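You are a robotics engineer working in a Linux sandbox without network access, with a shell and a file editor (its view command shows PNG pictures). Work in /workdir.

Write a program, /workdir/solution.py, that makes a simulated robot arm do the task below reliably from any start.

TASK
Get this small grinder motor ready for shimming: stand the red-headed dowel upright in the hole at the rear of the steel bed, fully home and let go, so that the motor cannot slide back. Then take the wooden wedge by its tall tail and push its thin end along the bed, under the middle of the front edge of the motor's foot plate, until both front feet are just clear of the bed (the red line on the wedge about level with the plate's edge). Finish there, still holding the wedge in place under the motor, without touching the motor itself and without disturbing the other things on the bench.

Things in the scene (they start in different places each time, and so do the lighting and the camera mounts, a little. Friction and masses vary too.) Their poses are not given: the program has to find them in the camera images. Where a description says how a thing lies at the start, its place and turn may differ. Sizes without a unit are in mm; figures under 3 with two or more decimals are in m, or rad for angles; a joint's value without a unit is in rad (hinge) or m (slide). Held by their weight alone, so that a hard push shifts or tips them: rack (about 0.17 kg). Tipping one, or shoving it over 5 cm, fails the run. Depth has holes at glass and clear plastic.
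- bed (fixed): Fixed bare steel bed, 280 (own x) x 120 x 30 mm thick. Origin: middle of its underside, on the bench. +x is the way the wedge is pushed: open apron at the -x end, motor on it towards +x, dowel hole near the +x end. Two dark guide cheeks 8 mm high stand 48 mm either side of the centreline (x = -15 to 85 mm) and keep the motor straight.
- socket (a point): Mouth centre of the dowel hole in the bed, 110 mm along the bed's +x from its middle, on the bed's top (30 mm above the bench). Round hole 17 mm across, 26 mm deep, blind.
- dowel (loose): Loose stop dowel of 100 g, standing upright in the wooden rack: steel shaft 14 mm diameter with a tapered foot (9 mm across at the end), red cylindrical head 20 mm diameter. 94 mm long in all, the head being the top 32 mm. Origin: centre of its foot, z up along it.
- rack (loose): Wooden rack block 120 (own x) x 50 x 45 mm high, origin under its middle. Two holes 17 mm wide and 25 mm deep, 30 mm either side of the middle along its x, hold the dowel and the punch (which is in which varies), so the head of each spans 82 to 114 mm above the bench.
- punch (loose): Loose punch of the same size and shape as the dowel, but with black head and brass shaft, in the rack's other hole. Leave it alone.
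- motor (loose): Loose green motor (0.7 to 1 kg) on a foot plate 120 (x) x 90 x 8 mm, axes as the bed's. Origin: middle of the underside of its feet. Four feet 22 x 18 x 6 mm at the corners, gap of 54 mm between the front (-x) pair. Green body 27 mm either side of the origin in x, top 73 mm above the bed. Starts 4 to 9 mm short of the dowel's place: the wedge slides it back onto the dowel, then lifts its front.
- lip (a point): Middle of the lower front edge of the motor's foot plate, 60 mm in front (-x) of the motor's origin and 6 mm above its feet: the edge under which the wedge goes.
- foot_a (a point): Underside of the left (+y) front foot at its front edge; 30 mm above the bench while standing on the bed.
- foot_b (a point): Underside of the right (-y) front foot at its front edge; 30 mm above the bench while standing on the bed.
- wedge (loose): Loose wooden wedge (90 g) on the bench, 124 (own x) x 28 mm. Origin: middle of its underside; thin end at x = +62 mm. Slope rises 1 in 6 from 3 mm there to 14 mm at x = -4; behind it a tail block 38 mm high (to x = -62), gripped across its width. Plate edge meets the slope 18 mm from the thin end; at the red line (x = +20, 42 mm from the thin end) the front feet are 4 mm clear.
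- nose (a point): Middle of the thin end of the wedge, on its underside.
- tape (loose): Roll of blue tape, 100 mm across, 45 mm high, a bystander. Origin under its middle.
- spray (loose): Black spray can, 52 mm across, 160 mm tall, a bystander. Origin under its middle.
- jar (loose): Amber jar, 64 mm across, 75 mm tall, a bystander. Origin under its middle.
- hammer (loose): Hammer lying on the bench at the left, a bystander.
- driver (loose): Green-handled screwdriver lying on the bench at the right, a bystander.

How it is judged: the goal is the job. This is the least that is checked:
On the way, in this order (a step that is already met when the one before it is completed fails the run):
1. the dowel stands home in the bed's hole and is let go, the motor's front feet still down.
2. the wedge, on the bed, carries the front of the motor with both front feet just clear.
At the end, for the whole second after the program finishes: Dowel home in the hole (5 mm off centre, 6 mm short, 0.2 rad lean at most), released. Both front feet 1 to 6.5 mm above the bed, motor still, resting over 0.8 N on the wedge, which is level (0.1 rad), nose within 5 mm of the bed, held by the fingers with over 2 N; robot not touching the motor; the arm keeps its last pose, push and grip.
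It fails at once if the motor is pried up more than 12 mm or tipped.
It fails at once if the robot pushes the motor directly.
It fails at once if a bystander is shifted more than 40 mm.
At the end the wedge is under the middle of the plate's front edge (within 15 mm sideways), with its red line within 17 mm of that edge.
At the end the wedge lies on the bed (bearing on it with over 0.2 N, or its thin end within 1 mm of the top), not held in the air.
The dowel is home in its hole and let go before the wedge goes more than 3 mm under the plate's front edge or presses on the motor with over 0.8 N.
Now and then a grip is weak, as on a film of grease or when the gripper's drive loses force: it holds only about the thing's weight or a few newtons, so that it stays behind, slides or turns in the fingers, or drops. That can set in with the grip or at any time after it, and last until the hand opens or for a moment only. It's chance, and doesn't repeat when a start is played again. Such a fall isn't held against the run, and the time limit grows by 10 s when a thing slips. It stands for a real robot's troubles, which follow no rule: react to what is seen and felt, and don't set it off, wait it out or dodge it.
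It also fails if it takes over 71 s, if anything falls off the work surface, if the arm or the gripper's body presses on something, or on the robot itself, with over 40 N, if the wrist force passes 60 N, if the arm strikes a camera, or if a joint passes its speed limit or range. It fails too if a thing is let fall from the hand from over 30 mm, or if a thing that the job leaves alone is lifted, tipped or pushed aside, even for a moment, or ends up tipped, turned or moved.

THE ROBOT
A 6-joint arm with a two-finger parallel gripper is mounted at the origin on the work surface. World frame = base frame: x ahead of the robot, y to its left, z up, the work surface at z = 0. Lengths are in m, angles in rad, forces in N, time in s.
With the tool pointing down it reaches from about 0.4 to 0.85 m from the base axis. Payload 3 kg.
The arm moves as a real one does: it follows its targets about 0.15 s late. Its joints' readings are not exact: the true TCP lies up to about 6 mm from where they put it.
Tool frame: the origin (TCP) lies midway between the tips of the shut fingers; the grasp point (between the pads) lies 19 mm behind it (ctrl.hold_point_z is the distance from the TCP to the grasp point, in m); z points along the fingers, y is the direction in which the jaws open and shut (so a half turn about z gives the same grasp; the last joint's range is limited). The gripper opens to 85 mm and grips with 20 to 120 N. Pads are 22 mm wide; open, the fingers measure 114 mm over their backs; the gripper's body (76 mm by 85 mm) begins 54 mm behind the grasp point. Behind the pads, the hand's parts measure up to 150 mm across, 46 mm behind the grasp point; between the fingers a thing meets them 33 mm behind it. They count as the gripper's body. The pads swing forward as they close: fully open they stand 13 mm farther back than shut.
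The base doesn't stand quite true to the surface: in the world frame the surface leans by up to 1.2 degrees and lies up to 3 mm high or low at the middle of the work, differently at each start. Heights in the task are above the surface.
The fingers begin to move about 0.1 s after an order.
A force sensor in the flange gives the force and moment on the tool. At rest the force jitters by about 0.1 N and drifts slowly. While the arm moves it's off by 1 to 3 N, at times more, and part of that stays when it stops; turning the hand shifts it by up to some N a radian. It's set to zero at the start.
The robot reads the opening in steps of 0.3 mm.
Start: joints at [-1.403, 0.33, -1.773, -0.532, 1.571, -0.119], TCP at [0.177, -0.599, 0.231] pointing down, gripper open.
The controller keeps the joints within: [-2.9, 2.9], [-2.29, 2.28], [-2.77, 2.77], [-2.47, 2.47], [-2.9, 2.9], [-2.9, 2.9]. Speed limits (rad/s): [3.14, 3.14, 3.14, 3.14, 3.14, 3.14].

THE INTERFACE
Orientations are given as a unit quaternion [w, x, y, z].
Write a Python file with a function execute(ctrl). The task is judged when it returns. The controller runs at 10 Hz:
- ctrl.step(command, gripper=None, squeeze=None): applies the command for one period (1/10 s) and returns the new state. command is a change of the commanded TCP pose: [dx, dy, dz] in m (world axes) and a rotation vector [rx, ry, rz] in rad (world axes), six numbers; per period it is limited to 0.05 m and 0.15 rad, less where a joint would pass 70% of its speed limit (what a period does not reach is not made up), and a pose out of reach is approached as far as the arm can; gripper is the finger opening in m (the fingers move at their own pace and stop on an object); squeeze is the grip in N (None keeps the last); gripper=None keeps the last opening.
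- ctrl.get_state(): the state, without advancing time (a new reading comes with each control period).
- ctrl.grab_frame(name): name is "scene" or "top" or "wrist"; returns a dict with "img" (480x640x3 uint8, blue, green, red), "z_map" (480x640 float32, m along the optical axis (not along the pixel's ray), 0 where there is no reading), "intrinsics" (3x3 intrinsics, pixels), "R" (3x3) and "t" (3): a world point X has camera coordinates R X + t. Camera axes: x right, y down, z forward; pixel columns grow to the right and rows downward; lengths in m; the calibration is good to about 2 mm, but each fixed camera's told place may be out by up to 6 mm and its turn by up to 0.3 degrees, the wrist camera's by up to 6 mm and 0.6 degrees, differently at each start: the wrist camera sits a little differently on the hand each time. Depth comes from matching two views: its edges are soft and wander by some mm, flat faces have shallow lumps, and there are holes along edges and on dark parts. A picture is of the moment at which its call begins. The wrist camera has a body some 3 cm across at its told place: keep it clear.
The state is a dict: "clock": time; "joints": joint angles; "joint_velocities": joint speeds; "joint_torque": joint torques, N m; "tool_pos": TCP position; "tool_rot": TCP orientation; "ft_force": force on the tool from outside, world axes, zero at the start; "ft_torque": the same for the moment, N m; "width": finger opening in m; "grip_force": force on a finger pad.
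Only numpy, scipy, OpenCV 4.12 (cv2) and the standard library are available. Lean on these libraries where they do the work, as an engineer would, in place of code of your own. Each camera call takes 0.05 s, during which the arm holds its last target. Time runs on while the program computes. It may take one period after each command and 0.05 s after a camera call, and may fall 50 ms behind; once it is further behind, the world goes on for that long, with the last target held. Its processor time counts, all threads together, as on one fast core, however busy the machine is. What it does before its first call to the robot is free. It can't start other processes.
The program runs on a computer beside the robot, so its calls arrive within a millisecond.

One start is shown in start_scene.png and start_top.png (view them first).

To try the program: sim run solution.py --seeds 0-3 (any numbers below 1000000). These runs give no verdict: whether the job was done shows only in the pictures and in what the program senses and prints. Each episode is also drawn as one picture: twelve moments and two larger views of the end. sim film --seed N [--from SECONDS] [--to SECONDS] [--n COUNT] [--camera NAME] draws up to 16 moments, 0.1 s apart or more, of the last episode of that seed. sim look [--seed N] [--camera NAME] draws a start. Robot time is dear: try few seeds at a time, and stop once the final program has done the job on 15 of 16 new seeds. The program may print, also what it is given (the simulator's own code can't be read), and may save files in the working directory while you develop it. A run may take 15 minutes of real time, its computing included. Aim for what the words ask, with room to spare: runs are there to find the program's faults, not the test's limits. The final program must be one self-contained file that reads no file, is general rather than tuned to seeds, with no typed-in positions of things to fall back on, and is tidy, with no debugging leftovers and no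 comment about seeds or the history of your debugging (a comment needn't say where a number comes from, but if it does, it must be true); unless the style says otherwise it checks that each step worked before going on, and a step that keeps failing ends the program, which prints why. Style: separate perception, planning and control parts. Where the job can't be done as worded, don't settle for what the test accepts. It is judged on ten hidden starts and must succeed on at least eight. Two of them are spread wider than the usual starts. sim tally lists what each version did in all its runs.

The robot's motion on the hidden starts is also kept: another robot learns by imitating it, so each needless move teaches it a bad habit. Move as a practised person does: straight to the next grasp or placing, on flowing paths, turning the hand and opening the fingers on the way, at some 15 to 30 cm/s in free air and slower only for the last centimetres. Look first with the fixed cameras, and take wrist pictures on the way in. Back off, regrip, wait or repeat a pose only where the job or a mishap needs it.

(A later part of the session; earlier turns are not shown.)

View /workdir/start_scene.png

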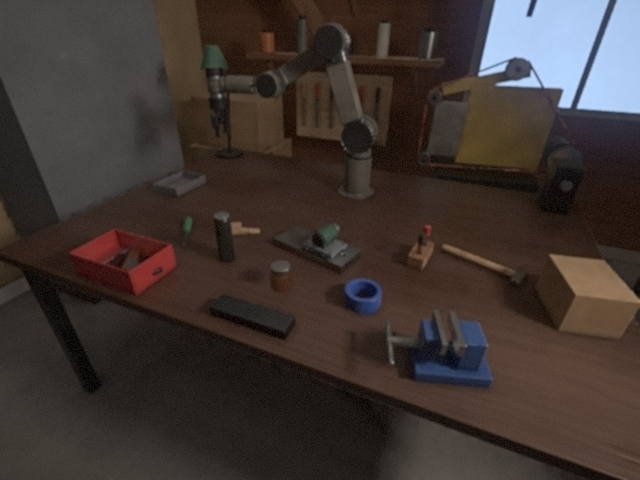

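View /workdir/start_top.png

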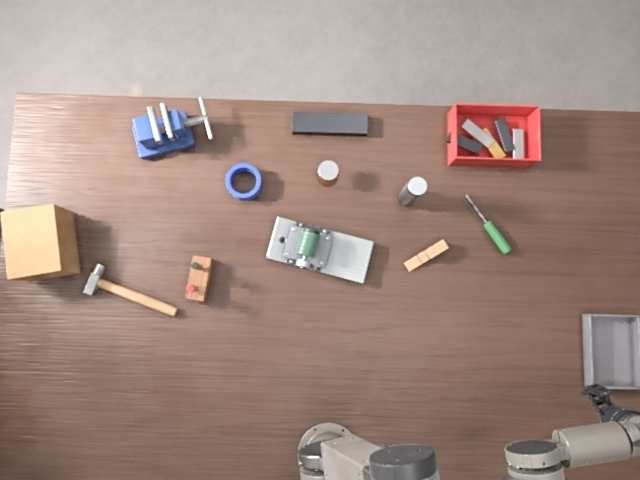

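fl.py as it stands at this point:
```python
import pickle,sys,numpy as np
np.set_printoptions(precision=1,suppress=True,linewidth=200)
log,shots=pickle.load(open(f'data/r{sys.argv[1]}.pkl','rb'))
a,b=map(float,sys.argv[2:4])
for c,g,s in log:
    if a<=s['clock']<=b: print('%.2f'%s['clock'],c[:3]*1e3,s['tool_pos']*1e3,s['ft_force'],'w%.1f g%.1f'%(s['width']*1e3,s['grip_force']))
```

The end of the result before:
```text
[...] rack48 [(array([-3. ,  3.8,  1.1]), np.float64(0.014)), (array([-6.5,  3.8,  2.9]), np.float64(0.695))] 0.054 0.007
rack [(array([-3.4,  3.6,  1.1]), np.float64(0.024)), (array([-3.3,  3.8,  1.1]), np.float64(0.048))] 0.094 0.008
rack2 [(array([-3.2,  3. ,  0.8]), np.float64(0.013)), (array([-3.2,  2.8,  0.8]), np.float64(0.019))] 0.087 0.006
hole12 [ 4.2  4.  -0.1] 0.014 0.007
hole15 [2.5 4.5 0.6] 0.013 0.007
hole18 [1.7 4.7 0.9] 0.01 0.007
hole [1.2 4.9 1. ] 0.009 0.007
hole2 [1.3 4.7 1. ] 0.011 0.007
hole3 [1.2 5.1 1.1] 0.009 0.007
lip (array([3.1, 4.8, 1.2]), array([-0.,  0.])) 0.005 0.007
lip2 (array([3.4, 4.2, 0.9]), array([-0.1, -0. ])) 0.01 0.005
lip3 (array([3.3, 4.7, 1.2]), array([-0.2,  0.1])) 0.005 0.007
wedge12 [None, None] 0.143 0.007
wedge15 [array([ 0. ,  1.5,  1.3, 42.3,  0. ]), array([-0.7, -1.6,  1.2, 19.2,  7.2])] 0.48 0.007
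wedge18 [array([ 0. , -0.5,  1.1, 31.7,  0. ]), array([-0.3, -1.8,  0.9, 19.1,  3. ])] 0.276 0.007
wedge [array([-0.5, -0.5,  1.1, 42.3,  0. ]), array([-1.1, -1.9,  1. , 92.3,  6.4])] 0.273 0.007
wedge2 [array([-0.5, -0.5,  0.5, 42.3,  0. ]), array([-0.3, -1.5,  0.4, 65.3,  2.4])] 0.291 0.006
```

```bash
cd /workdir; cat work.py harness.txt > dev.py; sim run dev.py --seeds 1-2; python3 fl.py 0 0 13
```

```text
seed 1: stopped at 71.00 s: out of time (71.0 s, 0.09 s of it while the program computed)
  peaks (forces smoothed over 0.04 s; joint_speed as a share of its limit): {'wrist_N': 28.2, 'joint_speed': 0.42}
  printed:
    3.94 sight dowel [ 4.8 -8.1  9.   0.  -0. ] [ -5.6 -30.4  90.9]
    4.09 sight dowel [ 0.1 -0.2 -0.2 -0.   0. ] [-9.1 -4.7 61.1]
    5.14 take 0.0192 34.6704 [  0.9   0.3 -58.2   0.  -13.5]
    5.14 lack [-1.7  2.   1.1 -1.9  1.3]
    5.39 carry [  0.8   0.7 -58.4   0.1 -11.9] 0.4541 34.6698
    5.64 carry [  0.8   0.1 -58.4  -0.  -10.9] 0.3817 34.4771
    5.89 carry [  0.6  -0.1 -58.3  -0.   -7.8] 0.5345 34.4753
    6.34 carry [  0.5   0.2 -58.5   0.   -6.1] 0.5836 34.4785
    6.89 carry [  0.7  -0.1 -58.4  -0.  -10.1] 0.4663 34.4899
    7.44 carry [  0.9  -0.2 -58.3  -0.  -13. ] 0.4815 34.4935
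    7.59 carry [  0.6  -0.1 -58.4  -0.   -8.6] 0.5473 34.4937
    7.59 steer [ 0.6  0.8  1.3 -0.  -4.8] [-19.   32.8  37.9]
    9.84 inserted [  0.1  -0.4 -26.3] [  1.2  -0.  -58.4  -0.  -15.8]
    10.19 released (array([ -0.2,  -0.5, -26.2]), np.float64(0.005990307169367961))
    13.04 sight wedge [ 3.8 -2.1  2.7  2.8 -0. ] [ 12.7  46.7 107.6]
    13.39 sight wedge [-0.2 -2.1 -0.2 -2.4 -0. ] [-3.4  7.4 60.8]
    14.34 take 0.0289 62.5512 [ 25.3   0.  -10.   -0.   16.2]
    14.59 carry [25.2  0.  -9.9 -0.  15.5] 0.1125 63.5939
    14.94 carry [ 25.3   0.  -10.1  -0.   17.5] 0.2129 62.7541
    15.49 carry [ 25.2   0.  -10.1  -0.   16.8] 0.1623 62.6974
    16.04 carry [ 25.3   0.  -10.   -0.   18.2] 0.1854 62.7394
    16.59 carry [ 25.3   0.  -10.1  -0.   16.8] 0.175 62.7001
    16.74 carry [ 25.1   0.  -10.1  -0.   17.6] 0.3003 62.6868
    16.89 carry [ 25.2   0.  -10.1  -0.   15.9] 0.157 62.7135
    17.04 carry [ 25.3   0.  -10.1  -0.   16.4] 0.1805 62.7258
    17.04 steer [-0.7 -2.7  0.7  0.  -0.3] [-6.2 -5.6 23.6]
    17.19 carry [ 25.2   0.  -10.2  -0.   15.7] 0.108 62.7265
    17.19 steer [0.  0.3 0.1 0.  0.7] [-1.6  0.9 12.1]
    17.34 carry [ 25.    0.  -10.1  -0.   17.6] 0.277 62.7265
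    17.39 push [-20.9  -0.2   4.5] [ 25.    0.  -10.1  -0.   17.3] None [ 0.3 -0.5 -1.8] 62.7268
    17.54 push [-20.9  -0.5   2.7] [ 25.2   0.  -10.1  -0.   16.5] None [ 0.7 -0.1  0. ] 62.726
    17.69 push [-21.1  -0.7   1.8] [ 25.1   0.  -10.1  -0.   18.1] None [ 0.1  0.3 -0.3] 62.7257
    17.84 push [-21.   -0.8   1.2] [ 25.2   0.  -10.2  -0.   18.8] None [ 0.3  0.6 -0.1] 62.7254
    17.99 push [-21.2  -0.8   1.1] [ 25.    0.  -10.1  -0.   16.4] None [0.2 0.6 0.4] 62.7257
    18.14 push [-20.9  -0.8   0.9] [ 25.4   0.  -10.1  -0.   16.4] None [0.3 0.1 0.3] 62.7259
    18.29 push [-21.2  -0.8   0.6] [ 25.2   0.  -10.1  -0.   18.6] None [-0.4  0.2  3.2] 62.8256
    18.44 push [-21.   -0.9   0.6] [ 25.4   0.  -10.2  -0.   17.5] None [-0.7  0.3  5.7] 63.1243
    18.59 push [-21.3  -1.    0.6] [ 25.1   0.  -10.1  -0.   18.3] None [-1.1  0.7  7. ] 63.2351
    18.74 push [-21.5  -1.    0.7] [ 24.9   0.  -10.   -0.   17.3] None [-0.9  0.5  6.7] 63.2341
    18.89 push [-21.3  -1.    0.5] [ 25.1   0.  -10.1  -0.   19.4] None [-1.4  0.7  6.9] 63.2344
    19.04 push [-21.4  -0.9   0.7] [ 25.    0.  -10.   -0.   17.1] None [-1.   0.6  6.9] 63.2347
    19.19 push [-21.3  -0.9   0.7] [ 25.1   0.  -10.   -0.   17.4] None [-1.   0.4  7.2] 63.2344
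    19.34 push [-21.3  -0.9   0.6] [ 25.1   0.  -10.   -0.   18.4] None [-1.2  0.5  6.8] 63.2342
    19.49 push [-21.3  -1.    0.6] [ 25.2   0.  -10.1  -0.   18.5] None [-1.2  0.7  6.7] 63.2341
    19.64 push [-21.2  -0.9   0.6] [ 25.2   0.  -10.1  -0.   16.8] None [-1.2  0.1  6.9] 63.2344
    19.79 push [-21.4  -0.9   0.6] [ 25.    0.  -10.1  -0.   18.4] None [-1.5  0.2  7.2] 63.2344
    19.94 push [-21.3  -0.9   0.6] [ 25.1   0.  -10.1  -0.   18. ] None [-1.3  0.7  6.6] 63.2344
    20.09 push [-21.3  -1.    0.8] [ 25.1   0.  -10.1  -0.   16.2] None [-1.6  0.2  7.2] 63.2343
    20.24 push [-21.3  -0.9   0.7] [ 25.1   0.  -10.1  -0.   18. ] None [-1.5  0.4  6.6] 63.2343
    20.39 push [-21.2  -0.9   0.6] [ 25.2   0.  -10.1  -0.   18.2] None [-1.3  0.6  7. ] 63.2341
    20.54 push [-21.3  -0.9   0.5] [ 25.1   0.  -10.1  -0.   19.1] None [-1.2  0.5  7.1] 63.2346
    20.69 push [-21.3  -0.9   0.6] [ 25.1   0.  -10.   -0.   18.4] None [-1.2  0.5  6.8] 63.2341
    20.84 push [-21.2  -0.9   0.7] [ 25.2   0.  -10.1  -0.   17.2] None [-1.3  0.6  7.1] 63.2346
    20.99 push [-21.1  -1.    0.6] [ 25.3   0.  -10.1  -0.   18.4] None [-1.2  0.3  6.7] 63.2345
    21.14 push [-21.3  -0.9   0.6] [ 25.2   0.  -10.1  -0.   19.2] None [-1.2  0.4  6.8] 63.2344
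    21.29 push [-21.3  -0.9   0.8] [ 25.1   0.  -10.   -0.   16.7] None [-0.9  0.2  7.2] 63.2343
    21.44 push [-21.3  -0.9   0.6] [ 25.1   0.  -10.1  -0.   18.3] None [-1.4  0.2  6.9] 63.2344
    21.59 push [-21.1  -0.9   0.7] [ 25.3   0.  -10.1  -0.   18.1] None [-1.2  0.2  6.9] 63.2345
    21.74 push [-21.1  -1.    0.8] [ 25.3   0.  -10.   -0.   16.3] None [-1.4  0.7  7.1] 63.2349
    21.89 push [-21.3  -0.9   0.7] [ 25.1   0.  -10.1  -0.   16.6] None [-1.7  0.4  6.9] 63.2344
    22.04 push [-21.3  -0.9   0.7] [ 25.1   0.  -10.1  -0.   17.2] None [-1.3  0.2  7.2] 63.2345
    22.19 push [-21.3  -1.    0.7] [ 25.1   0.  -10.1  -0.   16.9] None [-1.2  0.4  6.9] 63.2343
    22.34 push [-21.2  -0.9   0.7] [ 25.2   0.  -10.1  -0.   17.4] None [-1.2  0.1  7.1] 63.2347
    22.49 push [-21.1  -0.9   0.8] [ 25.4   0.  -10.1  -0.   16.1] None [-1.1  0.2  7. ] 63.2343
    22.64 push [-21.1  -0.9   0.6] [ 25.3   0.  -10.1  -0.   18.3] None [-1.4  0.3  7.3] 63.2347
    22.79 push [-21.2  -0.9   0.7] [ 25.2   0.  -10.2  -0.   15.7] None [-1.3 -0.   6.9] 63.2344
    22.94 push [-21.3  -0.9   0.7] [ 25.1   0.  -10.   -0.   18. ] None [-1.1  0.7  6.9] 63.2341
    23.09 push [-21.3  -0.9   0.7] [ 25.1   0.  -10.   -0.   17.4] None [-1.4  0.3  6.9] 63.2342
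    23.24 push [-21.1  -0.9   0.6] [ 25.3   0.  -10.1  -0.   18.3] None [-1.3  0.3  7. ] 63.2348
    23.39 push [-21.1  -1.    0.7] [ 25.3   0.  -10.1  -0.   17.2] None [-1.6  0.3  7. ] 63.2342
    23.54 push [-21.4  -1.    0.7] [ 25.1   0.  -10.1  -0.   17.9] None [-1.2  0.1  7.2] 63.2343
    23.69 push [-21.1  -0.9   0.5] [ 25.3   0.  -10.1  -0.   18.6] None [-1.4  0.2  7.2] 63.2339
    23.84 push [-21.4  -0.9   0.7] [ 25.    0.  -10.1  -0.   16.9] None [-1.4  0.4  7.2] 63.2343
    23.99 push [-21.3  -0.9   0.5] [ 25.1   0.  -10.1  -0.   19.4] None [-0.8  0.4  6.9] 63.234
    24.14 push [-21.   -0.9   0.6] [ 25.4   0.  -10.1  -0.   17.9] None [-1.1  0.5  7.1] 63.2349
    24.29 push [-21.2  -0.9   0.7] [ 25.2   0.  -10.1  -0.   17. ] None [-1.5  0.1  7.1] 63.2344
    24.44 push [-21.3  -0.9   0.8] [ 25.1   0.  -10.   -0.   16.6] None [-1.5  0.3  7.1] 63.2339
    24.59 push [-21.2  -0.9   0.6] [ 25.2   0.  -10.1  -0.   18.4] None [-1.1  0.2  7. ] 63.2349
    24.74 push [-21.4  -0.9   0.5] [ 25.1   0.  -10.1  -0.   19. ] None [-1.2  0.3  6.8] 63.2345
    24.89 push [-21.2  -0.9   0.8] [ 25.2   0.  -10.1  -0.   16.1] None [-1.4  0.3  7.4] 63.2345
    25.04 push [-21.4  -0.9   0.6] [ 25.    0.  -10.1  -0.   17.9] None [-1.3  0.7  6.8] 63.2342
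    25.19 push [-21.3  -0.9   0.7] [ 25.1   0.  -10.1  -0.   17.6] None [-1.1  0.3  7.1] 63.2345
    25.34 push [-21.2  -1.    0.8] [ 25.1   0.  -10.   -0.   16.5] None [-1.   0.4  7. ] 63.2341
    25.49 push [-21.1  -0.9   0.6] [ 25.3   0.  -10.1  -0.   17.4] None [-1.2  0.3  7.2] 63.2348
    25.64 push [-21.1  -1.    0.6] [ 25.3   0.  -10.1  -0.   18.7] None [-1.4  0.5  7.1] 63.2344
    25.79 push [-21.2  -0.9   0.6] [ 25.2   0.  -10.1  -0.   18.9] None [-1.3  0.3  7.1] 63.2341
    25.94 push [-21.3  -1.    0.7] [ 25.1   0.  -10.1  -0.   16.9] None [-1.2  0.4  7. ] 63.2335
    26.09 push [-21.1  -0.9   0.6] [ 25.3   0.  -10.1  -0.   18.8] None [-1.2  0.2  7. ] 63.2343
    26.24 push [-21.3  -0.9   0.7] [ 25.1   0.  -10.   -0.   17.8] None [-1.4  0.4  6.8] 63.2345
    26.39 push [-21.2  -1.    0.5] [ 25.2   0.  -10.1  -0.   18.9] None [-1.   0.6  7.2] 63.2344
    26.54 push [-21.2  -0.9   0.7] [ 25.2   0.  -10.1  -0.   17.1] None [-1.1  0.3  6.8] 63.2342
    26.69 push [-21.2  -0.9   0.6] [ 25.2   0.  -10.1  -0.   18.1] None [-1.2  0.4  7. ] 63.2341
    26.84 push [-21.2  -0.9   0.6] [ 25.3   0.  -10.1  -0.   17.8] None [-1.1  0.5  7.1] 63.2344
    26.99 push [-21.3  -0.9   0.5] [ 25.1   0.  -10.1  -0.   18.9] None [-1.4  0.5  6.7] 63.2341
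    27.14 push [-21.4  -0.9   0.6] [ 25.    0.  -10.1  -0.   18.6] None [-1.3  0.5  6.8] 63.2346
    27.29 push [-21.5  -0.9   0.8] [ 25.    0.  -10.1  -0.   15.6] None [-1.2  0.5  7. ] 63.2344
    27.44 push [-21.2  -1.    0.6] [ 25.2   0.  -10.1  -0.   18.2] None [-1.3  0.4  6.8] 63.234
    27.59 push [-21.2  -0.9   0.7] [ 25.2   0.  -10.1  -0.   16.9] None [-0.7  0.5  6.8] 63.2337
    27.74 push [-21.2  -0.9   0.6] [ 25.2   0.  -10.1  -0.   18.7] None [-1.3  0.5  7. ] 63.2345
    27.89 push [-21.1  -0.9   0.7] [ 25.3   0.  -10.1  -0.   18.2] None [-1.2  0.4  6.8] 63.2342
    28.04 push [-21.3  -1.    0.6] [ 25.1   0.  -10.1  -0.   19. ] None [-1.1  0.5  7. ] 63.2341
    28.19 push [-21.2  -0.9   0.6] [ 25.2   0.  -10.1  -0.   18.3] None [-1.1  0.   6.9] 63.235
    28.34 push [-21.2  -0.9   0.6] [ 25.2   0.  -10.1  -0.   18.1] None [-1.   0.   7.1] 63.2344
    28.49 push [-21.4  -0.9   0.7] [ 25.    0.  -10.1  -0.   17.5] None [-0.8  0.3  7. ] 63.2341
    28.64 push [-21.3  -0.9   0.7] [ 25.1   0.  -10.   -0.   17.8] None [-1.2  0.3  7. ] 63.2343
    28.79 push [-21.3  -0.9   0.6] [ 25.1   0.  -10.1  -0.   17.5] None [-1.3  0.6  7. ] 63.234
    28.94 push [-21.5  -0.9   0.7] [ 24.9   0.  -10.   -0.   17.2] None [-1.1  0.4  7. ] 63.2346
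    29.09 push [-21.4  -1.    0.6] [ 25.1   0.  -10.1  -0.   18.5] None [-1.2  0.2  7. ] 63.2345
    29.24 push [-21.1  -1.    0.6] [ 25.3   0.  -10.1  -0.   18.5] None [-1.1  0.4  6.7] 63.2342
    29.39 push [-21.1  -0.9   0.7] [ 25.3   0.  -10.1  -0.   15.8] None [-1.4  0.2  6.6] 63.2342
    29.54 push [-21.3  -1.    0.6] [ 25.1   0.  -10.1  -0.   17.9] None [-1.   0.2  6.7] 63.234
    29.69 push [-21.2  -0.9   0.7] [ 25.3   0.  -10.1  -0.   17.7] None [-1.3  0.5  6.7] 63.2342
    29.84 push [-21.4  -0.9   0.8] [ 25.    0.  -10.   -0.   16.7] None [-1.   0.5  6.9] 63.2339
    29.99 push [-21.   -0.9   0.6] [ 25.4   0.  -10.1  -0.   17.9] None [-1.2  0.4  7. ] 63.2345
    30.14 push [-21.2  -0.9   0.6] [ 25.2   0.  -10.1  -0.   18.4] None [-1.3  0.4  6.9] 63.2339
    30.29 push [-21.2  -0.9   0.6] [ 25.2   0.  -10.1  -0.   17.1] None [-1.2  0.8  6.6] 63.2337
    30.44 push [-21.2  -0.9   0.7] [ 25.2   0.  -10.1  -0.   16.7] None [-1.4  0.3  6.7] 63.2341
    30.59 push [-21.3  -0.9   0.8] [ 25.1   0.  -10.   -0.   16.7] None [-1.   0.3  7. ] 63.2343
    30.74 push [-21.1  -1.    0.7] [ 25.3   0.  -10.1  -0.   17.4] None [-1.1  0.4  6.8] 63.2338
    Trouble driving the wedge: the wedge does not get home.
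    30.89 push [-21.2  -1.    0.7] [ 25.2   0.  -10.1  -0.   17.2] None [ 0.1  0.2 -0.2] 63.2341
    31.04 push [-21.2  -0.9   0.6] [ 25.2   0.  -10.1  -0.   17.5] None [-0.1 -0.4  0. ] 63.2341
    31.19 push [-21.2  -1.    0.7] [ 25.3   0.  -10.1  -0.   16.6] None [-0.3 -0.1 -0.2] 63.2343
    31.34 push [-21.3  -0.9   0.7] [ 25.1   0.  -10.1  -0.   17.1] None [-0.2 -0.2  0.2] 63.234
    31.49 push [-21.3  -0.9   0.8] [ 25.1   0.  -10.1  -0.   15.3] None [ 0.  -0.1 -0. ] 63.2342
    31.64 push [-21.3  -0.9   0.6] [ 25.1   0.  -10.1  -0.   17.8] None [-0.2  0.3  0.2] 63.2342
    31.79 push [-21.2  -0.9   0.8] [ 25.2   0.  -10.1  -0.   15.7] None [-0.1 -0.3  0.1] 63.2342
    31.94 push [-21.2  -0.9   0.6] [ 25.2   0.  -10.1  -0.   17.3] None [-0.2  0.   0.1] 63.2347
    32.09 push [-21.5  -0.9   0.7] [ 24.9   0.  -10.   -0.   17.8] None [-0.1 -0.2  0.3] 63.2345
    32.24 push [-21.5  -0.9   0.7] [ 24.9   0.  -10.   -0.   17. ] None [-0.1 -0.2  0.1] 63.2345
    32.39 push [-21.2  -1.    0.6] [ 25.3   0.  -10.   -0.   18.3] None [-1.3  0.8  4.1] 63.74
    32.54 push [-21.4  -1.3   0.5] [ 25.2   0.  -10.1  -0.   17.7] None [-1.9  1.5  6.7] 63.8055
    32.69 push [-21.5  -1.3   0.5] [ 25.1   0.  -10.1  -0.   17.4] None [-1.7  1.5  7. ] 63.8003
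    32.84 push [-21.5  -1.3   0.4] [ 25.1   0.  -10.1  -0.   19.2] None [-2.2  1.2  6.9] 63.7953
    32.99 push [-21.5  -1.3   0.6] [ 25.1   0.  -10.1  -0.   17.3] None [-1.6  1.4  7.2] 63.8025
    33.14 push [-21.5  -1.3   0.8] [ 25.1   0.  -10.   -0.   14.2] None [-1.9  1.   6.9] 63.8002
    33.29 push [-21.6  -1.3   0.4] [ 25.    0.  -10.   -0.   19.1] None [-2.1  1.   7. ] 63.804
    33.44 push [-21.3  -1.3   0.5] [ 25.3   0.  -10.   -0.   18.5] None [-1.8  1.   7. ] 63.8045
    33.59 push [-21.6  -1.3   0.6] [ 25.    0.  -10.   -0.   16.3] None [-2.   1.5  7.3] 63.8025
    33.74 push [-21.4  -1.3   0.6] [ 25.3   0.  -10.   -0.   17.1] None [-1.9  1.1  6.8] 63.8197
    33.89 push [-21.6  -1.3   0.6] [ 25.   0. -10.  -0.  17.] None [-2.1  1.4  7. ] 63.8026
    34.04 push [-21.3  -1.3   0.5] [ 25.3   0.  -10.1  -0.   17.3] None [-1.7  0.8  7.1] 63.8198
    34.19 push [-21.4  -1.3   0.6] [ 25.2   0.  -10.   -0.   17.3] None [-1.7  0.9  7.1] 63.8005
    34.34 push [-21.4  -1.3   0.5] [ 25.2   0.  -10.1  -0.   17.5] None [-1.9  1.   7.2] 63.8024
    34.49 push [-21.3  -1.3   0.6] [ 25.3   0.  -10.   -0.   17.2] None [-2.   1.   7.2] 63.8029
    34.64 push [-21.4  -1.3   0.3] [ 25.2   0.  -10.1  -0.   19.6] None [-1.7  1.   7.1] 63.8047
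    34.79 push [-21.7  -1.3   0.7] [ 24.9   0.  -10.   -0.   16.3] None [-1.9  1.4  7. ] 63.8006
    34.94 push [-21.6  -1.3   0.6] [ 25.    0.  -10.1  -0.   17. ] None [-2.1  0.9  7.1] 63.803
    35.09 push [-21.5  -1.3   0.5] [ 25.2   0.  -10.1  -0.   17.3] None [-1.8  1.2  6.9] 63.8191
    35.24 push [-21.3  -1.3   0.5] [ 25.3   0.  -10.1  -0.   17.5] None [-2.   1.2  6.9] 63.8251
    35.39 push [-21.4  -1.3   0.5] [ 25.2   0.  -10.1  -0.   17.7] None [-1.9  1.   7. ] 63.8024
    35.54 push [-21.4  -1.3   0.6] [ 25.2   0.  -10.   -0.   17.1] None [-2.   0.9  7. ] 63.7956
    35.69 push [-21.3  -1.3   0.6] [ 25.3   0.  -10.   -0.   17.3] None [-2.   1.   7.2] 63.8004
    35.84 push [-21.6  -1.3   0.5] [ 25.1   0.  -10.1  -0.   18.5] None [-2.1  0.8  7.1] 63.8028
    35.99 push [-21.5  -1.3   0.5] [ 25.1   0.  -10.   -0.   18.2] None [-2.1  1.3  7.2] 63.8278
    36.14 push [-21.5  -1.3   0.6] [ 25.1   0.  -10.   -0.   18.2] None [-1.9  1.   6.7] 63.8024
    36.29 push [-21.5  -1.3   0.6] [ 25.1   0.  -10.   -0.   16.1] None [-2.1  1.   7.2] 63.8246
    36.44 push [-21.2  -1.3   0.7] [ 25.4   0.  -10.   -0.   16. ] None [-2.   0.9  7.1] 63.8005
    36.59 push [-21.5  -1.3   0.6] [ 25.1   0.  -10.   -0.   17.3] None [-2.3  1.2  7.4] 63.8277
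    36.74 push [-21.5  -1.3   0.5] [ 25.1   0.  -10.1  -0.   18.2] None [-2.   0.8  7.2] 63.8248
    36.89 push [-21.6  -1.3   0.5] [ 25.    0.  -10.   -0.   18.5] None [-2.   1.1  7.2] 63.827
    37.04 push [-21.5  -1.3   0.5] [ 25.1   0.  -10.   -0.   18.2] None [-2.   1.   6.9] 63.8246
    37.19 push [-21.4  -1.3   0.6] [ 25.2   0.  -10.   -0.   17.8] None [-1.9  1.   7.3] 63.8195
    37.34 push [-21.5  -1.3   0.6] [ 25.1   0.  -10.   -0.   17.6] None [-2.1  1.1  7.3] 63.7957
< truncated lines 168-374 >
....   -2.1   0.4] [25.1  0.  -9.9 -0.  17.1] None [-1.2  0.5  7. ] 65.1177
    68.24 push [-21.9  -2.1   0.4] [ 25.2   0.  -10.   -0.   16.5] None [-1.2  0.7  7.2] 65.1174
    68.39 push [-21.7  -2.    0.4] [25.4  0.  -9.9 -0.  17.2] None [-1.3  1.   7.3] 65.1175
    68.54 push [-22.   -2.    0.4] [25.1  0.  -9.9 -0.  17.6] None [-1.3  0.8  7.1] 65.1173
    68.69 push [-21.7  -2.1   0.4] [ 25.4   0.  -10.   -0.   16.2] None [-1.1  0.5  7.5] 65.1176
    68.84 push [-21.9  -2.1   0.3] [25.2  0.  -9.9 -0.  18.1] None [-1.4  0.6  7.2] 65.1181
    68.99 push [-22.2  -2.    0.3] [24.9  0.  -9.9 -0.  18.1] None [-1.3  0.6  7.2] 65.1178
    69.14 push [-21.7  -2.1   0.4] [25.3  0.  -9.9 -0.  17.8] None [-1.3  0.5  7.6] 65.1174
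    69.29 push [-21.9  -2.1   0.4] [25.1  0.  -9.9 -0.  17.4] None [-1.2  0.8  7.2] 65.1177
    69.44 push [-22.   -2.1   0.3] [ 25.    0.  -10.   -0.   17.7] None [-1.5  0.2  7.4] 65.1177
    69.59 push [-22.   -2.1   0.5] [25.1  0.  -9.9 -0.  15.8] None [-1.5  0.7  7.6] 65.117
    69.74 push [-21.6  -2.1   0.2] [ 25.5   0.  -10.   -0.   19.2] None [-1.1  0.5  7.4] 65.1179
    69.89 push [-21.7  -2.1   0.3] [25.3  0.  -9.9 -0.  18.8] None [-1.1  0.6  7.6] 65.1171
    70.04 push [-22.1  -2.1   0.4] [25.   0.  -9.9 -0.  17.3] None [-1.5  0.2  7.5] 65.1174
    70.19 push [-21.8  -2.1   0.3] [ 25.2   0.  -10.   -0.   18. ] None [-1.2  0.6  7.5] 65.1177
    70.34 push [-22.   -2.1   0.3] [ 25.    0.  -10.   -0.   17.4] None [-1.   0.6  7.5] 65.1175
    70.49 push [-21.7  -2.1   0.3] [25.4  0.  -9.9 -0.  18. ] None [-1.3  0.4  7. ] 65.1178
    70.64 push [-21.9  -2.1   0.4] [25.1  0.  -9.9 -0.  17.1] None [-1.2  0.7  7.3] 65.1177
    70.79 push [-21.8  -2.    0.5] [25.2  0.  -9.9 -0.  15.7] None [-1.5  0.7  7.3] 65.1175
    70.94 push [-22.1  -2.1   0.4] [25.   0.  -9.9 -0.  18.1] None [-1.2  0.4  7.3] 65.1173
seed 2: ran (22.41 s, 0.16 s of it while the program computed)
  peaks (forces smoothed over 0.04 s; joint_speed as a share of its limit): {'wrist_N': 9.74, 'joint_speed': 0.44}
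  printed:
    4.11 sight dowel [-5.7  6.2  0.2 -0.  -0. ] [-10.8 -29.2  95.4]
    4.36 sight dowel [ 0.3  0.1  0.1 -0.   0. ] [  0.8 -12.   59.5]
    5.31 take 0.0192 34.6935 [  0.2   0.1 -58.2   0.   -4.9]
    5.31 lack [-2.  -1.3 -2.  -1.2 -2. ]
    5.56 carry [ -0.    0.1 -58.3   0.   -2.1] 0.2649 34.6204
    5.81 carry [  0.1   0.3 -58.3   0.   -3. ] 0.2591 34.4123
    6.06 carry [ -0.2   0.2 -58.3   0.    0.6] 0.4654 34.411
    6.31 carry [  0.2   0.2 -58.3   0.   -5. ] 0.1413 34.4146
    6.56 carry [  0.1   0.2 -58.3   0.   -4. ] 0.1882 34.4137
    7.11 carry [  0.2   0.  -58.1  -0.   -4.8] 0.1275 34.4209
    7.66 carry [  0.1   0.  -58.2   0.   -3.5] 0.153 34.4118
    7.91 carry [  0.1   0.2 -58.3   0.   -4.1] 0.1525 34.41
    7.91 steer [-0.  -3.1 -0.3 -0.  -0.7] [-11.4  47.5  52.5]
    8.26 carry [  0.1   0.  -58.2  -0.   -3.5] 0.238 34.4136
    8.41 carry [  0.2   0.2 -58.2   0.   -5.1] 0.1163 34.4104
    8.41 steer [-0.1 -0.5 -0.2  0.   1. ] [ 1.5  7.8 30. ]
    10.36 inserted [ -0.4  -1.1 -25.8] [  0.4  -0.3 -58.1  -0.   -7.6]
    10.71 released (array([ -0.4,  -1.1, -25.8]), np.float64(0.004685403399284748))
    13.46 sight wedge [ 5.2 -6.1  0.6 63.4  0. ] [ 14.   46.  105.6]
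    13.81 sight wedge [ -0.7  -0.3   0.  -10.6   0. ] [-5.2 10.2 61.1]
    14.76 take 0.027 69.5192 [25.2  0.  -9.2 -0.   3.1]
    15.01 carry [25.2  0.  -9.3 -0.   4.5] 0.1361 69.542
    15.36 carry [25.2  0.  -9.3 -0.   4.9] 0.1774 68.808
    15.91 carry [25.2  0.  -9.3 -0.   3.7] 0.0936 68.7204
    16.46 carry [25.2  0.  -9.3 -0.   3.6] 0.1264 68.7169
    16.81 carry [25.3  0.  -9.3 -0.   4.9] 0.2141 68.7295
    16.96 carry [25.2  0.  -9.2 -0.   2.1] 0.1007 68.726
    17.11 carry [25.1  0.  -9.2 -0.   3.6] 0.0423 68.7276
    17.26 carry [25.2  0.  -9.3 -0.   4.3] 0.12 68.7377
    17.26 steer [ 1.5 -1.3  0.  -0.  -1.2] [-2.3 -1.9 21. ]
    17.41 carry [25.2  0.  -9.3 -0.   4.2] 0.0859 68.7383
    17.41 steer [-0.   0.1  0.1  0.   0.1] [-2.4  0.8 11.5]
    17.56 push [-21.4   1.1   6.2] [25.3  0.  -9.3 -0.   1.1] [-0.3 -0.5] [ 0.5 -0.6 -0.6] 68.7444
    17.71 push [-21.8   0.1   3. ] [25.1  0.  -9.2 -0.   5.4] None [ 0.  -0.7  0.1] 68.7451
    17.86 push [-21.2  -0.4   1.8] [25.2  0.  -9.3 -0.   3.9] None [-0.1 -0.2  0.3] 68.7455
    18.01 push [-20.7   0.2   1.4] [25.2  0.  -9.3 -0.   3.2] [-0.3 -0.4] [-0.1 -0.7 -0.1] 68.7448
    18.16 push [-20.5  -0.6   1. ] [25.2  0.  -9.3 -0.   5.1] [-0.4 -0.4] [ 0.1 -0.4  0.3] 68.7446
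    18.31 push [-19.2   0.1   0.7] [25.2  0.  -9.3 -0.   3.4] [ 0.1 -0.5] [ 0.8 -0.1  1. ] 68.7449
    18.46 push [-16.6   0.3   0.4] [25.1  0.  -9.3 -0.   3.7] [ 0.2 -0.2] [ 0.2 -0.4  0.3] 68.7449
    18.61 push [-12.5   0.1   0.4] [25.2  0.  -9.3 -0.   2.2] [ 0.2 -0.2] [ 0.  -0.3 -0.5] 68.8741
    18.76 push [-8.2 -0.   0. ] [25.2  0.  -9.3 -0.   5.7] [ 0.4 -0.3] [ 0.  -1.   2.8] 68.9704
    18.91 push [-5.1 -0.3  0.1] [25.2  0.  -9.3 -0.   3.8] [ 0.3 -0.3] [ 0.  -1.7  5.8] 69.3524
    19.06 push [-1.4 -0.5  0. ] [25.2  0.  -9.3 -0.   5.4] [ 0.3 -0.2] [-0.7 -1.9  4.5] 69.5052
    19.21 push [ 3.2 -0.4  0.1] [25.2  0.  -9.3 -0.   5.1] [ 0.4 -0.1] [-0.5 -1.   3.6] 69.3672
    19.36 push [ 8.3 -0.5  0.3] [25.1  0.  -9.3 -0.   3.3] [ 0.4 -0.1] [ 0.4 -1.   0.6] 69.1111
    19.51 push [13.2 -0.7  0.6] [25.3  0.  -9.3 -0.   1.8] [ 0.3 -0.2] [ 0.7 -0.5 -0.7] 69.0071
    19.66 push [17.6 -0.4  0. ] [25.1  0.  -9.3 -0.   5.3] [ 0.3 -0.2] [-1.  -4.  -0.2] 68.9628
    19.81 push [18.3 -0.7  0.1] [25.2  0.  -9.3 -0.   3.8] [ 0.4 -0.1] [-0.1 -3.8  2.7] 69.2792
    19.96 push [18.9 -0.5  0.1] [25.3  0.  -9.3 -0.   4.3] [ 0.6 -0. ] [-1.2 -4.8  4.1] 69.6487
    20.11 push [23.3 -0.6  0.2] [25.1  0.  -9.2 -0.   3.4] [1.3 0.8] [-1.5 -5.4  6.4] 69.8506
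    20.26 push [28.3 -0.4  0.1] [25.2  0.  -9.3 -0.   5. ] [2.  1.7] [-1.1 -4.8  6. ] 69.8456
    20.41 push [33.3 -0.4 -0. ] [25.2  0.  -9.3 -0.   5.5] [2.8 2.3] [-1.3 -5.6  5.7] 69.8444
    20.56 push [37.7 -0.1 -0.1] [25.1  0.  -9.4 -0.   6.6] [3.4 3.1] [-1.4 -4.9  5.2] 69.846
    20.71 push [40.3 -0.2  0.1] [25.1  0.  -9.3 -0.   4.3] [4.  3.6] [-0.7 -4.8  5.6] 69.8537
    20.86 push [41.4 -0.3 -0.2] [25.1  0.  -9.4 -0.   8. ] [4.2 3.7] [-1.3 -5.2  5.5] 69.8677
    Done: the dowel is home and the front feet are 4.0 mm clear.
    record 0
seed 1 drawn, picture: /workdir/pics/film_16_1.png
seed 2 drawn, picture: /workdir/pics/film_16_2.png
2 run
0.36 [0.6 0.9 1.1] [ 176.8 -599.2  230.7] [0.1 0.  0.2] w85.3 g0.0
0.46 [2.5 3.9 3. ] [ 177.5 -599.1  230.9] [-0.   0.4 -2.1] w73.1 g0.0
0.56 [5.8 9.2 3.1] [ 178.1 -597.6  234.6] [-0.1 -0.6  0.2] w58.9 g0.0
0.66 [ 9.6 15.4  1.4] [ 181.5 -590.2  237.4] [-1.  -0.2  0.1] w46.4 g0.0
0.76 [12.7 20.8  0.4] [ 190.  -576.4  238.8] [-0.2 -1.3  0.1] w45.9 g0.0
0.86 [14.4 24.   0.4] [ 201.1 -556.8  238.2] [ 1.2 -0.9 -0.5] w45.9 g0.0
0.96 [14.7 25.   0.4] [ 214.6 -535.1  239. ] [-0.4 -0.5  1.8] w45.9 g0.0
1.06 [14.5 25.1  0.4] [ 229.  -511.3  239.6] [-0.8 -1.1  0.7] w45.9 g0.0
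1.16 [14.3 25.2  0.4] [ 243.5 -486.6  240.1] [-0.7 -0.9  0.7] w45.9 g0.0
1.26 [14.  25.3  0.4] [ 257.9 -461.6  240.6] [-0.7 -1.7 -0.6] w45.9 g0.0
1.36 [13.8 25.4  0.4] [ 272.1 -436.5  241.1] [-0.6 -1.2 -2.2] w45.9 g0.0
1.46 [13.6 25.5  0.4] [ 286.1 -411.3  241.6] [ 1.1  0.5 -2. ] w45.9 g0.0
1.56 [13.4 25.6  0.4] [ 300.1 -386.3  242.5] [-0.   1.4 -1.1] w45.9 g0.0
1.66 [13.1 25.7  0.4] [ 314.  -361.5  243.8] [-0.8 -0.7 -0.8] w45.9 g0.0
1.76 [12.9 25.9  0.4] [ 327.8 -336.6  245.2] [ 1.4 -1.8 -0.3] w45.9 g0.0
1.86 [12.7 26.   0.4] [ 340.9 -310.7  245.4] [ 0.4 -0.4 -0.7] w45.9 g0.0
1.96 [12.4 26.1  0.4] [ 353.7 -284.8  245.9] [-1.  -0.1  0.5] w45.9 g0.0
2.06 [12.2 26.2  0.4] [ 366.4 -258.8  246.3] [ 0.8 -1.1 -1.4] w45.9 g0.0
2.16 [12.  26.3  0.4] [ 378.8 -232.7  246.8] [0.4 0.4 0. ] w45.9 g0.0
2.26 [11.7 26.4  0.4] [ 391.  -206.5  247.2] [ 0.1 -0.2  0.1] w45.9 g0.0
2.36 [11.5 26.5  0.4] [ 402.9 -180.2  247.6] [ 0.1  0.6 -0. ] w45.9 g0.0
2.46 [11.3 26.6  0.4] [ 413.9 -153.4  247.6] [-0.7 -0.9 -0.9] w45.9 g0.0
2.56 [11.1 26.7  0.4] [ 423.2 -125.8  247.1] [0.2 0.2 0.8] w45.9 g0.0
2.66 [10.8 26.8  0.4] [433.4 -98.9 246.9] [-1.4  0.6 -1. ] w45.9 g0.0
2.76 [10.6 26.9  0.4] [443.6 -72.2 246.8] [ 0.3  2.1 -2.2] w45.9 g0.0
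2.86 [10.4 27.1  0.4] [453.6 -45.4 246.6] [-0.6  0.9 -1.1] w45.9 g0.0
2.96 [10.1 27.2  0.4] [464.2 -18.7 247.3] [-0.4 -0.3  0.3] w45.9 g0.0
3.06 [ 9.9 27.3  0.4] [474.4   8.1 247.9] [-0.8 -0.3  0.5] w45.9 g0.0
3.16 [ 9.7 27.4  0.4] [484.5  35.  248.5] [ 0.4 -0.2  1. ] w45.9 g0.0
3.26 [ 9.4 27.5 -0.2] [494.4  62.1 249.1] [-0.7 -0.4 -1.2] w45.9 g0.0
3.36 [ 9.2 27.6 -2.3] [504.   89.3 249.1] [-0.3  0.2  0.9] w45.9 g0.0
3.46 [ 9.  27.8 -6. ] [513.5 116.6 247.6] [0.2 0.7 0.7] w45.9 g0.0
3.56 [  8.8  28.  -10.3] [522.7 144.2 243.3] [1.2 1.6 0. ] w45.9 g0.0
3.66 [  8.6  28.1 -14. ] [531.9 171.9 235.2] [-0.7 -0.4 -0.2] w45.9 g0.0
3.76 [  8.1  27.2 -16.2] [540.8 199.7 223.5] [-0.7  1.3  0.8] w45.9 g0.0
3.86 [  6.9  23.8 -16.9] [549.1 226.9 209. ] [-0.   0.2  1.9] w45.9 g0.0
3.96 [  5.1  17.9 -17. ] [556.4 251.7 193. ] [0.8 1.4 0.2] w45.9 g0.0
4.06 [  3.   10.8 -17.1] [562.  272.  176.3] [ 1.9  1.5 -1.5] w45.9 g0.0
4.21 [  0.9   5.3 -17.1] [566.5 289.6 154.6] [-0.4  2.   0.8] w45.9 g0.0
4.31 [ -1.    2.8 -16.5] [568.1 295.8 141. ] [ 0.5  1.  -0. ] w45.9 g0.0
4.46 [ -1.7   2.3 -14.3] [570.7 301.9 124.2] [-0.4  1.6  0.6] w45.9 g0.0
4.56 [ -1.2   1.7 -10.6] [570.9 304.6 113.5] [ 1.   1.5 -0.1] w45.9 g0.0
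4.66 [-0.4  0.6 -6.4] [569.7 306.5 102.2] [-0.1  1.1  0.7] w45.9 g0.0
4.76 [ 0.   0.  -2.8] [568.8 307.8  92.9] [ 0.3  1.2 -0.4] w45.9 g0.0
4.86 [ 0.   0.  -0.6] [568.2 308.4  87. ] [ 0.9  0.8 -0.6] w45.9 g0.0
4.96 [0. 0. 0.] [567.9 308.8  84.2] [-0.4  0.8 -0.5] w45.9 g0.0
5.06 [0. 0. 0.] [567.8 308.9  83.2] [-0.1  1.4 -0.3] w32.8 g0.0
5.16 [0. 0. 0.] [568.  308.7  82.9] [-0.1  0.9  3.8] w19.2 g34.8
5.26 [0. 0. 0.] [568.  308.7  82.9] [-0.2  0.5  1.6] w19.2 g34.7
5.41 [-0.  -0.   0.5] [568.  308.6  82.9] [-0.4  1.7  2. ] w19.2 g34.6
5.51 [-0.  -0.   2.4] [568.  308.7  82.9] [-0.7  1.5  1.9] w19.2 g34.6
5.66 [-0.  -0.1  5.6] [568.  308.6  82.9] [0.4 2.  2.6] w19.2 g34.7
5.76 [-0.1 -0.1  9.4] [566.6 308.1  85.2] [ 0.4  0.6 -1.1] w19.2 g34.4
5.91 [-0.1 -0.2 12.6] [565.3 307.5  95.2] [ 1.   0.8 -1.3] w19.2 g34.4
6.01 [-0.1 -0.2 13.9] [565.  307.4 105. ] [-0.3  1.1 -2.1] w19.2 g34.4
6.16 [-0.1 -0.2 12.6] [566.1 307.8 122.2] [ 0.2  1.5 -1.3] w19.2 g34.4
6.26 [ 0.1 -0.6  9.4] [566.4 308.  132.9] [ 0.3 -0.6 -1.1] w19.2 g34.4
6.41 [ 0.6 -2.2  5.6] [566.8 308.1 146. ] [-0.2  0.8 -1.4] w19.2 g34.4
6.51 [ 1.4 -4.9  2.4] [566.4 307.9 151.2] [-0.8  1.7 -0.5] w19.2 g34.4
6.66 [ 2.3 -8.1  0.4] [567.8 303.6 155.8] [-0.8  0.5 -1.9] w19.2 g34.4
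6.76 [  3.1 -10.9  -0.1] [571.  298.1 158.4] [ 1.1  1.6 -1.4] w19.2 g34.4
6.86 [  3.5 -12.5  -0.2] [575.4 289.5 160.8] [0.7 2.1 0.2] w19.2 g34.4
6.96 [  3.7 -13.   -0.2] [578.5 277.8 160.3] [ 0.1  1.9 -0.7] w19.2 g34.4
7.06 [  3.7 -13.   -0.2] [581.6 265.1 159.6] [-0.1  1.8 -1.2] w19.2 g34.4
7.21 [  3.7 -13.   -0.2] [585.8 248.4 158.8] [-0.   2.1 -0.4] w19.2 g34.4
7.31 [  3.7 -13.   -0.2] [588.5 237.9 158.4] [-0.6  1.8 -0.5] w19.2 g34.4
7.41 [  3.7 -13.   -0.2] [592.1 225.6 158.3] [-1.   0.6 -0.9] w19.2 g34.4
7.51 [  3.7 -13.   -0.2] [595.9 212.8 158.2] [ 0.4  1.5 -2. ] w19.2 g34.4
7.61 [  3.7 -13.   -0.2] [599.6 199.9 158. ] [-0.4  1.3  0.8] w19.2 g34.4
7.76 [  3.7 -13.   -0.8] [604.3 183.3 157.8] [-3.3  2.1 -1.6] w19.2 g34.4
7.86 [  3.6 -12.5  -2.8] [607.4 173.  157.8] [-3.2  1.  -0.8] w19.2 g34.4
8.01 [  3.1 -11.6  -6.4] [612.6 157.9 158.8] [-1.7  2.   1.1] w19.2 g34.4
8.11 [  2.3  -9.5 -10. ] [615.6 148.8 155.6] [-0.1  1.8  1.5] w19.2 g34.4
8.21 [  1.4  -5.5 -11.4] [618.2 139.4 147.5] [-2.5  1.3 -0.9] w19.2 g34.4
8.36 [ 0.7 -2.  -9.8] [620.5 130.5 134.5] [-2.7  1.4 -0.8] w19.2 g34.4
8.51 [ 0.1 -0.5 -6.3] [620.9 126.6 122.5] [-2.   1.2 -1.3] w19.2 g34.4
8.61 [-0.1 -0.2 -3.3] [620.3 124.8 114.7] [-1.5  0.9 -1.7] w19.2 g34.4
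8.71 [-0.  -0.1 -2.6] [619.7 123.7 108.8] [-1.7  1.2 -2.2] w19.2 g34.4
8.81 [ 0.   0.  -3.4] [619.4 123.1 104.7] [-1.2  0.4 -0.4] w19.2 g34.4
8.91 [ 0.   0.1 -3.9] [619.3 122.8 100.9] [-1.8  1.3 -0.9] w19.2 g34.4
9.01 [ 0.   0.1 -3.9] [619.2 122.7  97. ] [-2.7  1.6 -0.4] w19.2 g34.4
9.11 [ 0.   0.1 -3.9] [619.1 122.7  93. ] [-2.2  1.6 -0.8] w19.2 g34.4
9.21 [ 0.   0.1 -3.9] [619.1 122.7  89. ] [-1.6  1.2 -1.7] w19.2 g34.4
9.31 [ 0.   0.1 -3.9] [619.1 122.7  85. ] [-1.6  1.5 -0.8] w19.2 g34.4
9.41 [ 0.   0.1 -3.9] [619.2 122.7  81.1] [-2.1  1.7 -0.5] w19.2 g34.4
9.51 [ 0.   0.1 -3.9] [619.2 122.7  77.2] [-2.1  0.5 -1. ] w19.2 g34.4
9.61 [ 0.   0.  -3.4] [619.2 122.4  73.3] [-1.6  1.4 -0.7] w19.2 g34.4
9.71 [ 0.   0.  -1.9] [619.2 122.5  69.9] [-1.2  0.9 -0.9] w19.2 g34.4
9.81 [ 0.   0.  -0.5] [619.2 122.5  67.4] [-2.1  1.5 -1.5] w19.2 g34.4
9.91 [ 0.   0.  -0.5] [619.3 122.5  66.2] [-1.9  0.9 -1.4] w19.2 g34.4
10.01 [ 0.   0.  -0.5] [619.3 122.5  65.5] [-2.   1.3 -0.9] w19.2 g34.4
10.11 [ 0.   0.  -0.5] [619.3 122.5  65. ] [-1.8  1.3 -1.5] w19.2 g34.4
10.21 [ 0.   0.  -0.5] [619.3 122.5  64.5] [-1.9  1.2 -1.3] w19.2 g34.4
10.31 [ 0.   0.  -0.5] [619.5 122.5  64.3] [-3.   1.2  5.6] w19.2 g35.1
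10.46 [ 0.3 -0.8  1.7] [619.8 122.5  64.3] [-4.1  1.1  9.4] w19.2 g35.5
10.56 [0. 0. 0.] [619.7 122.5  64.2] [-1.8  1.3  0.1] w32.2 g0.0
10.66 [0. 0. 0.] [619.7 122.5  64.2] [-1.8  1.4 -0.3] w45.6 g0.0
10.81 [-0.  -0.   0.6] [619.7 122.5  64.2] [-1.8  1.6 -0.1] w45.9 g0.0
10.91 [-0.  -0.   2.7] [618.9 122.4  63.3] [-1.6  0.7  0.1] w53.9 g0.0
11.01 [-0.  -0.1  6.2] [618.3 122.4  64.5] [-1.6  0.8  0. ] w53.9 g0.0
11.11 [-0.1 -0.1 10.4] [618.  122.4  70. ] [-2.9  1.9  0.4] w53.9 g0.0
11.21 [-0.1 -0.2 13.3] [617.2 122.3  78.5] [-1.6  1.5  0.5] w53.9 g0.0
11.31 [-0.5 -1.2 13.3] [616.3 121.4  89.5] [-2.6  0.7 -0.1] w53.9 g0.0
11.41 [-1.7 -4.5 10.3] [616.2 120.2 102.3] [-1.3  1.2  0.9] w53.9 g0.0
11.51 [ -3.8 -10.2   6.1] [615.6 116.7 114. ] [-2.   2.4 -0.6] w53.9 g0.0
11.61 [ -6.3 -16.9   2.4] [616.6 108.6 125.9] [-1.4  2.7  0.6] w53.9 g0.0
11.71 [ -8.5 -22.6   0.2] [611.   94.3 129.9] [-1.2  3.   0.9] w53.9 g0.0
11.81 [ -9.8 -25.9  -0.4] [601.3  74.4 128.9] [-1.4  1.3  0.6] w53.9 g0.0
11.91 [-10.1 -26.9  -0.4] [592.5  50.5 129.2] [-1.1  2.1  0.7] w53.9 g0.0
12.01 [-10.1 -26.9  -0.4] [582.9  24.5 129. ] [-2.1  1.5  0.9] w53.9 g0.0
12.11 [-10.1 -26.9  -0.4] [572.9  -1.9 128.6] [-1.7  2.1 -0.9] w53.9 g0.0
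12.21 [-10.1 -26.9  -0.4] [562.8 -28.7 128.2] [-0.1  0.4 -0. ] w53.9 g0.0
12.31 [-10.1 -26.9  -0.4] [552.7 -55.5 127.7] [-0.7  1.4 -0.1] w53.9 g0.0
12.41 [-10.1 -26.9  -0.4] [542.5 -82.3 127.3] [-1.7  2.5  0.7] w53.9 g0.0
12.51 [-10.1 -26.9  -0.4] [ 532.4 -109.2  126.9] [-0.7  0.1  0.3] w53.9 g0.0
12.61 [-10.1 -26.9  -0.4] [ 522.3 -136.   126.4] [-1.3  0.3 -0.2] w53.9 g0.0
12.71 [-10.1 -26.9  -0.4] [ 512.1 -162.8  126. ] [-1.   1.3  1.6] w53.9 g0.0
12.81 [-10.1 -26.9  -0.4] [ 502.  -189.7  125.7] [-1.4  2.8  1.9] w53.9 g0.0
12.91 [-10.1 -26.9  -0.4] [ 491.2 -216.1  125.7] [-1.9  2.2 -0.5] w53.9 g0.0
```

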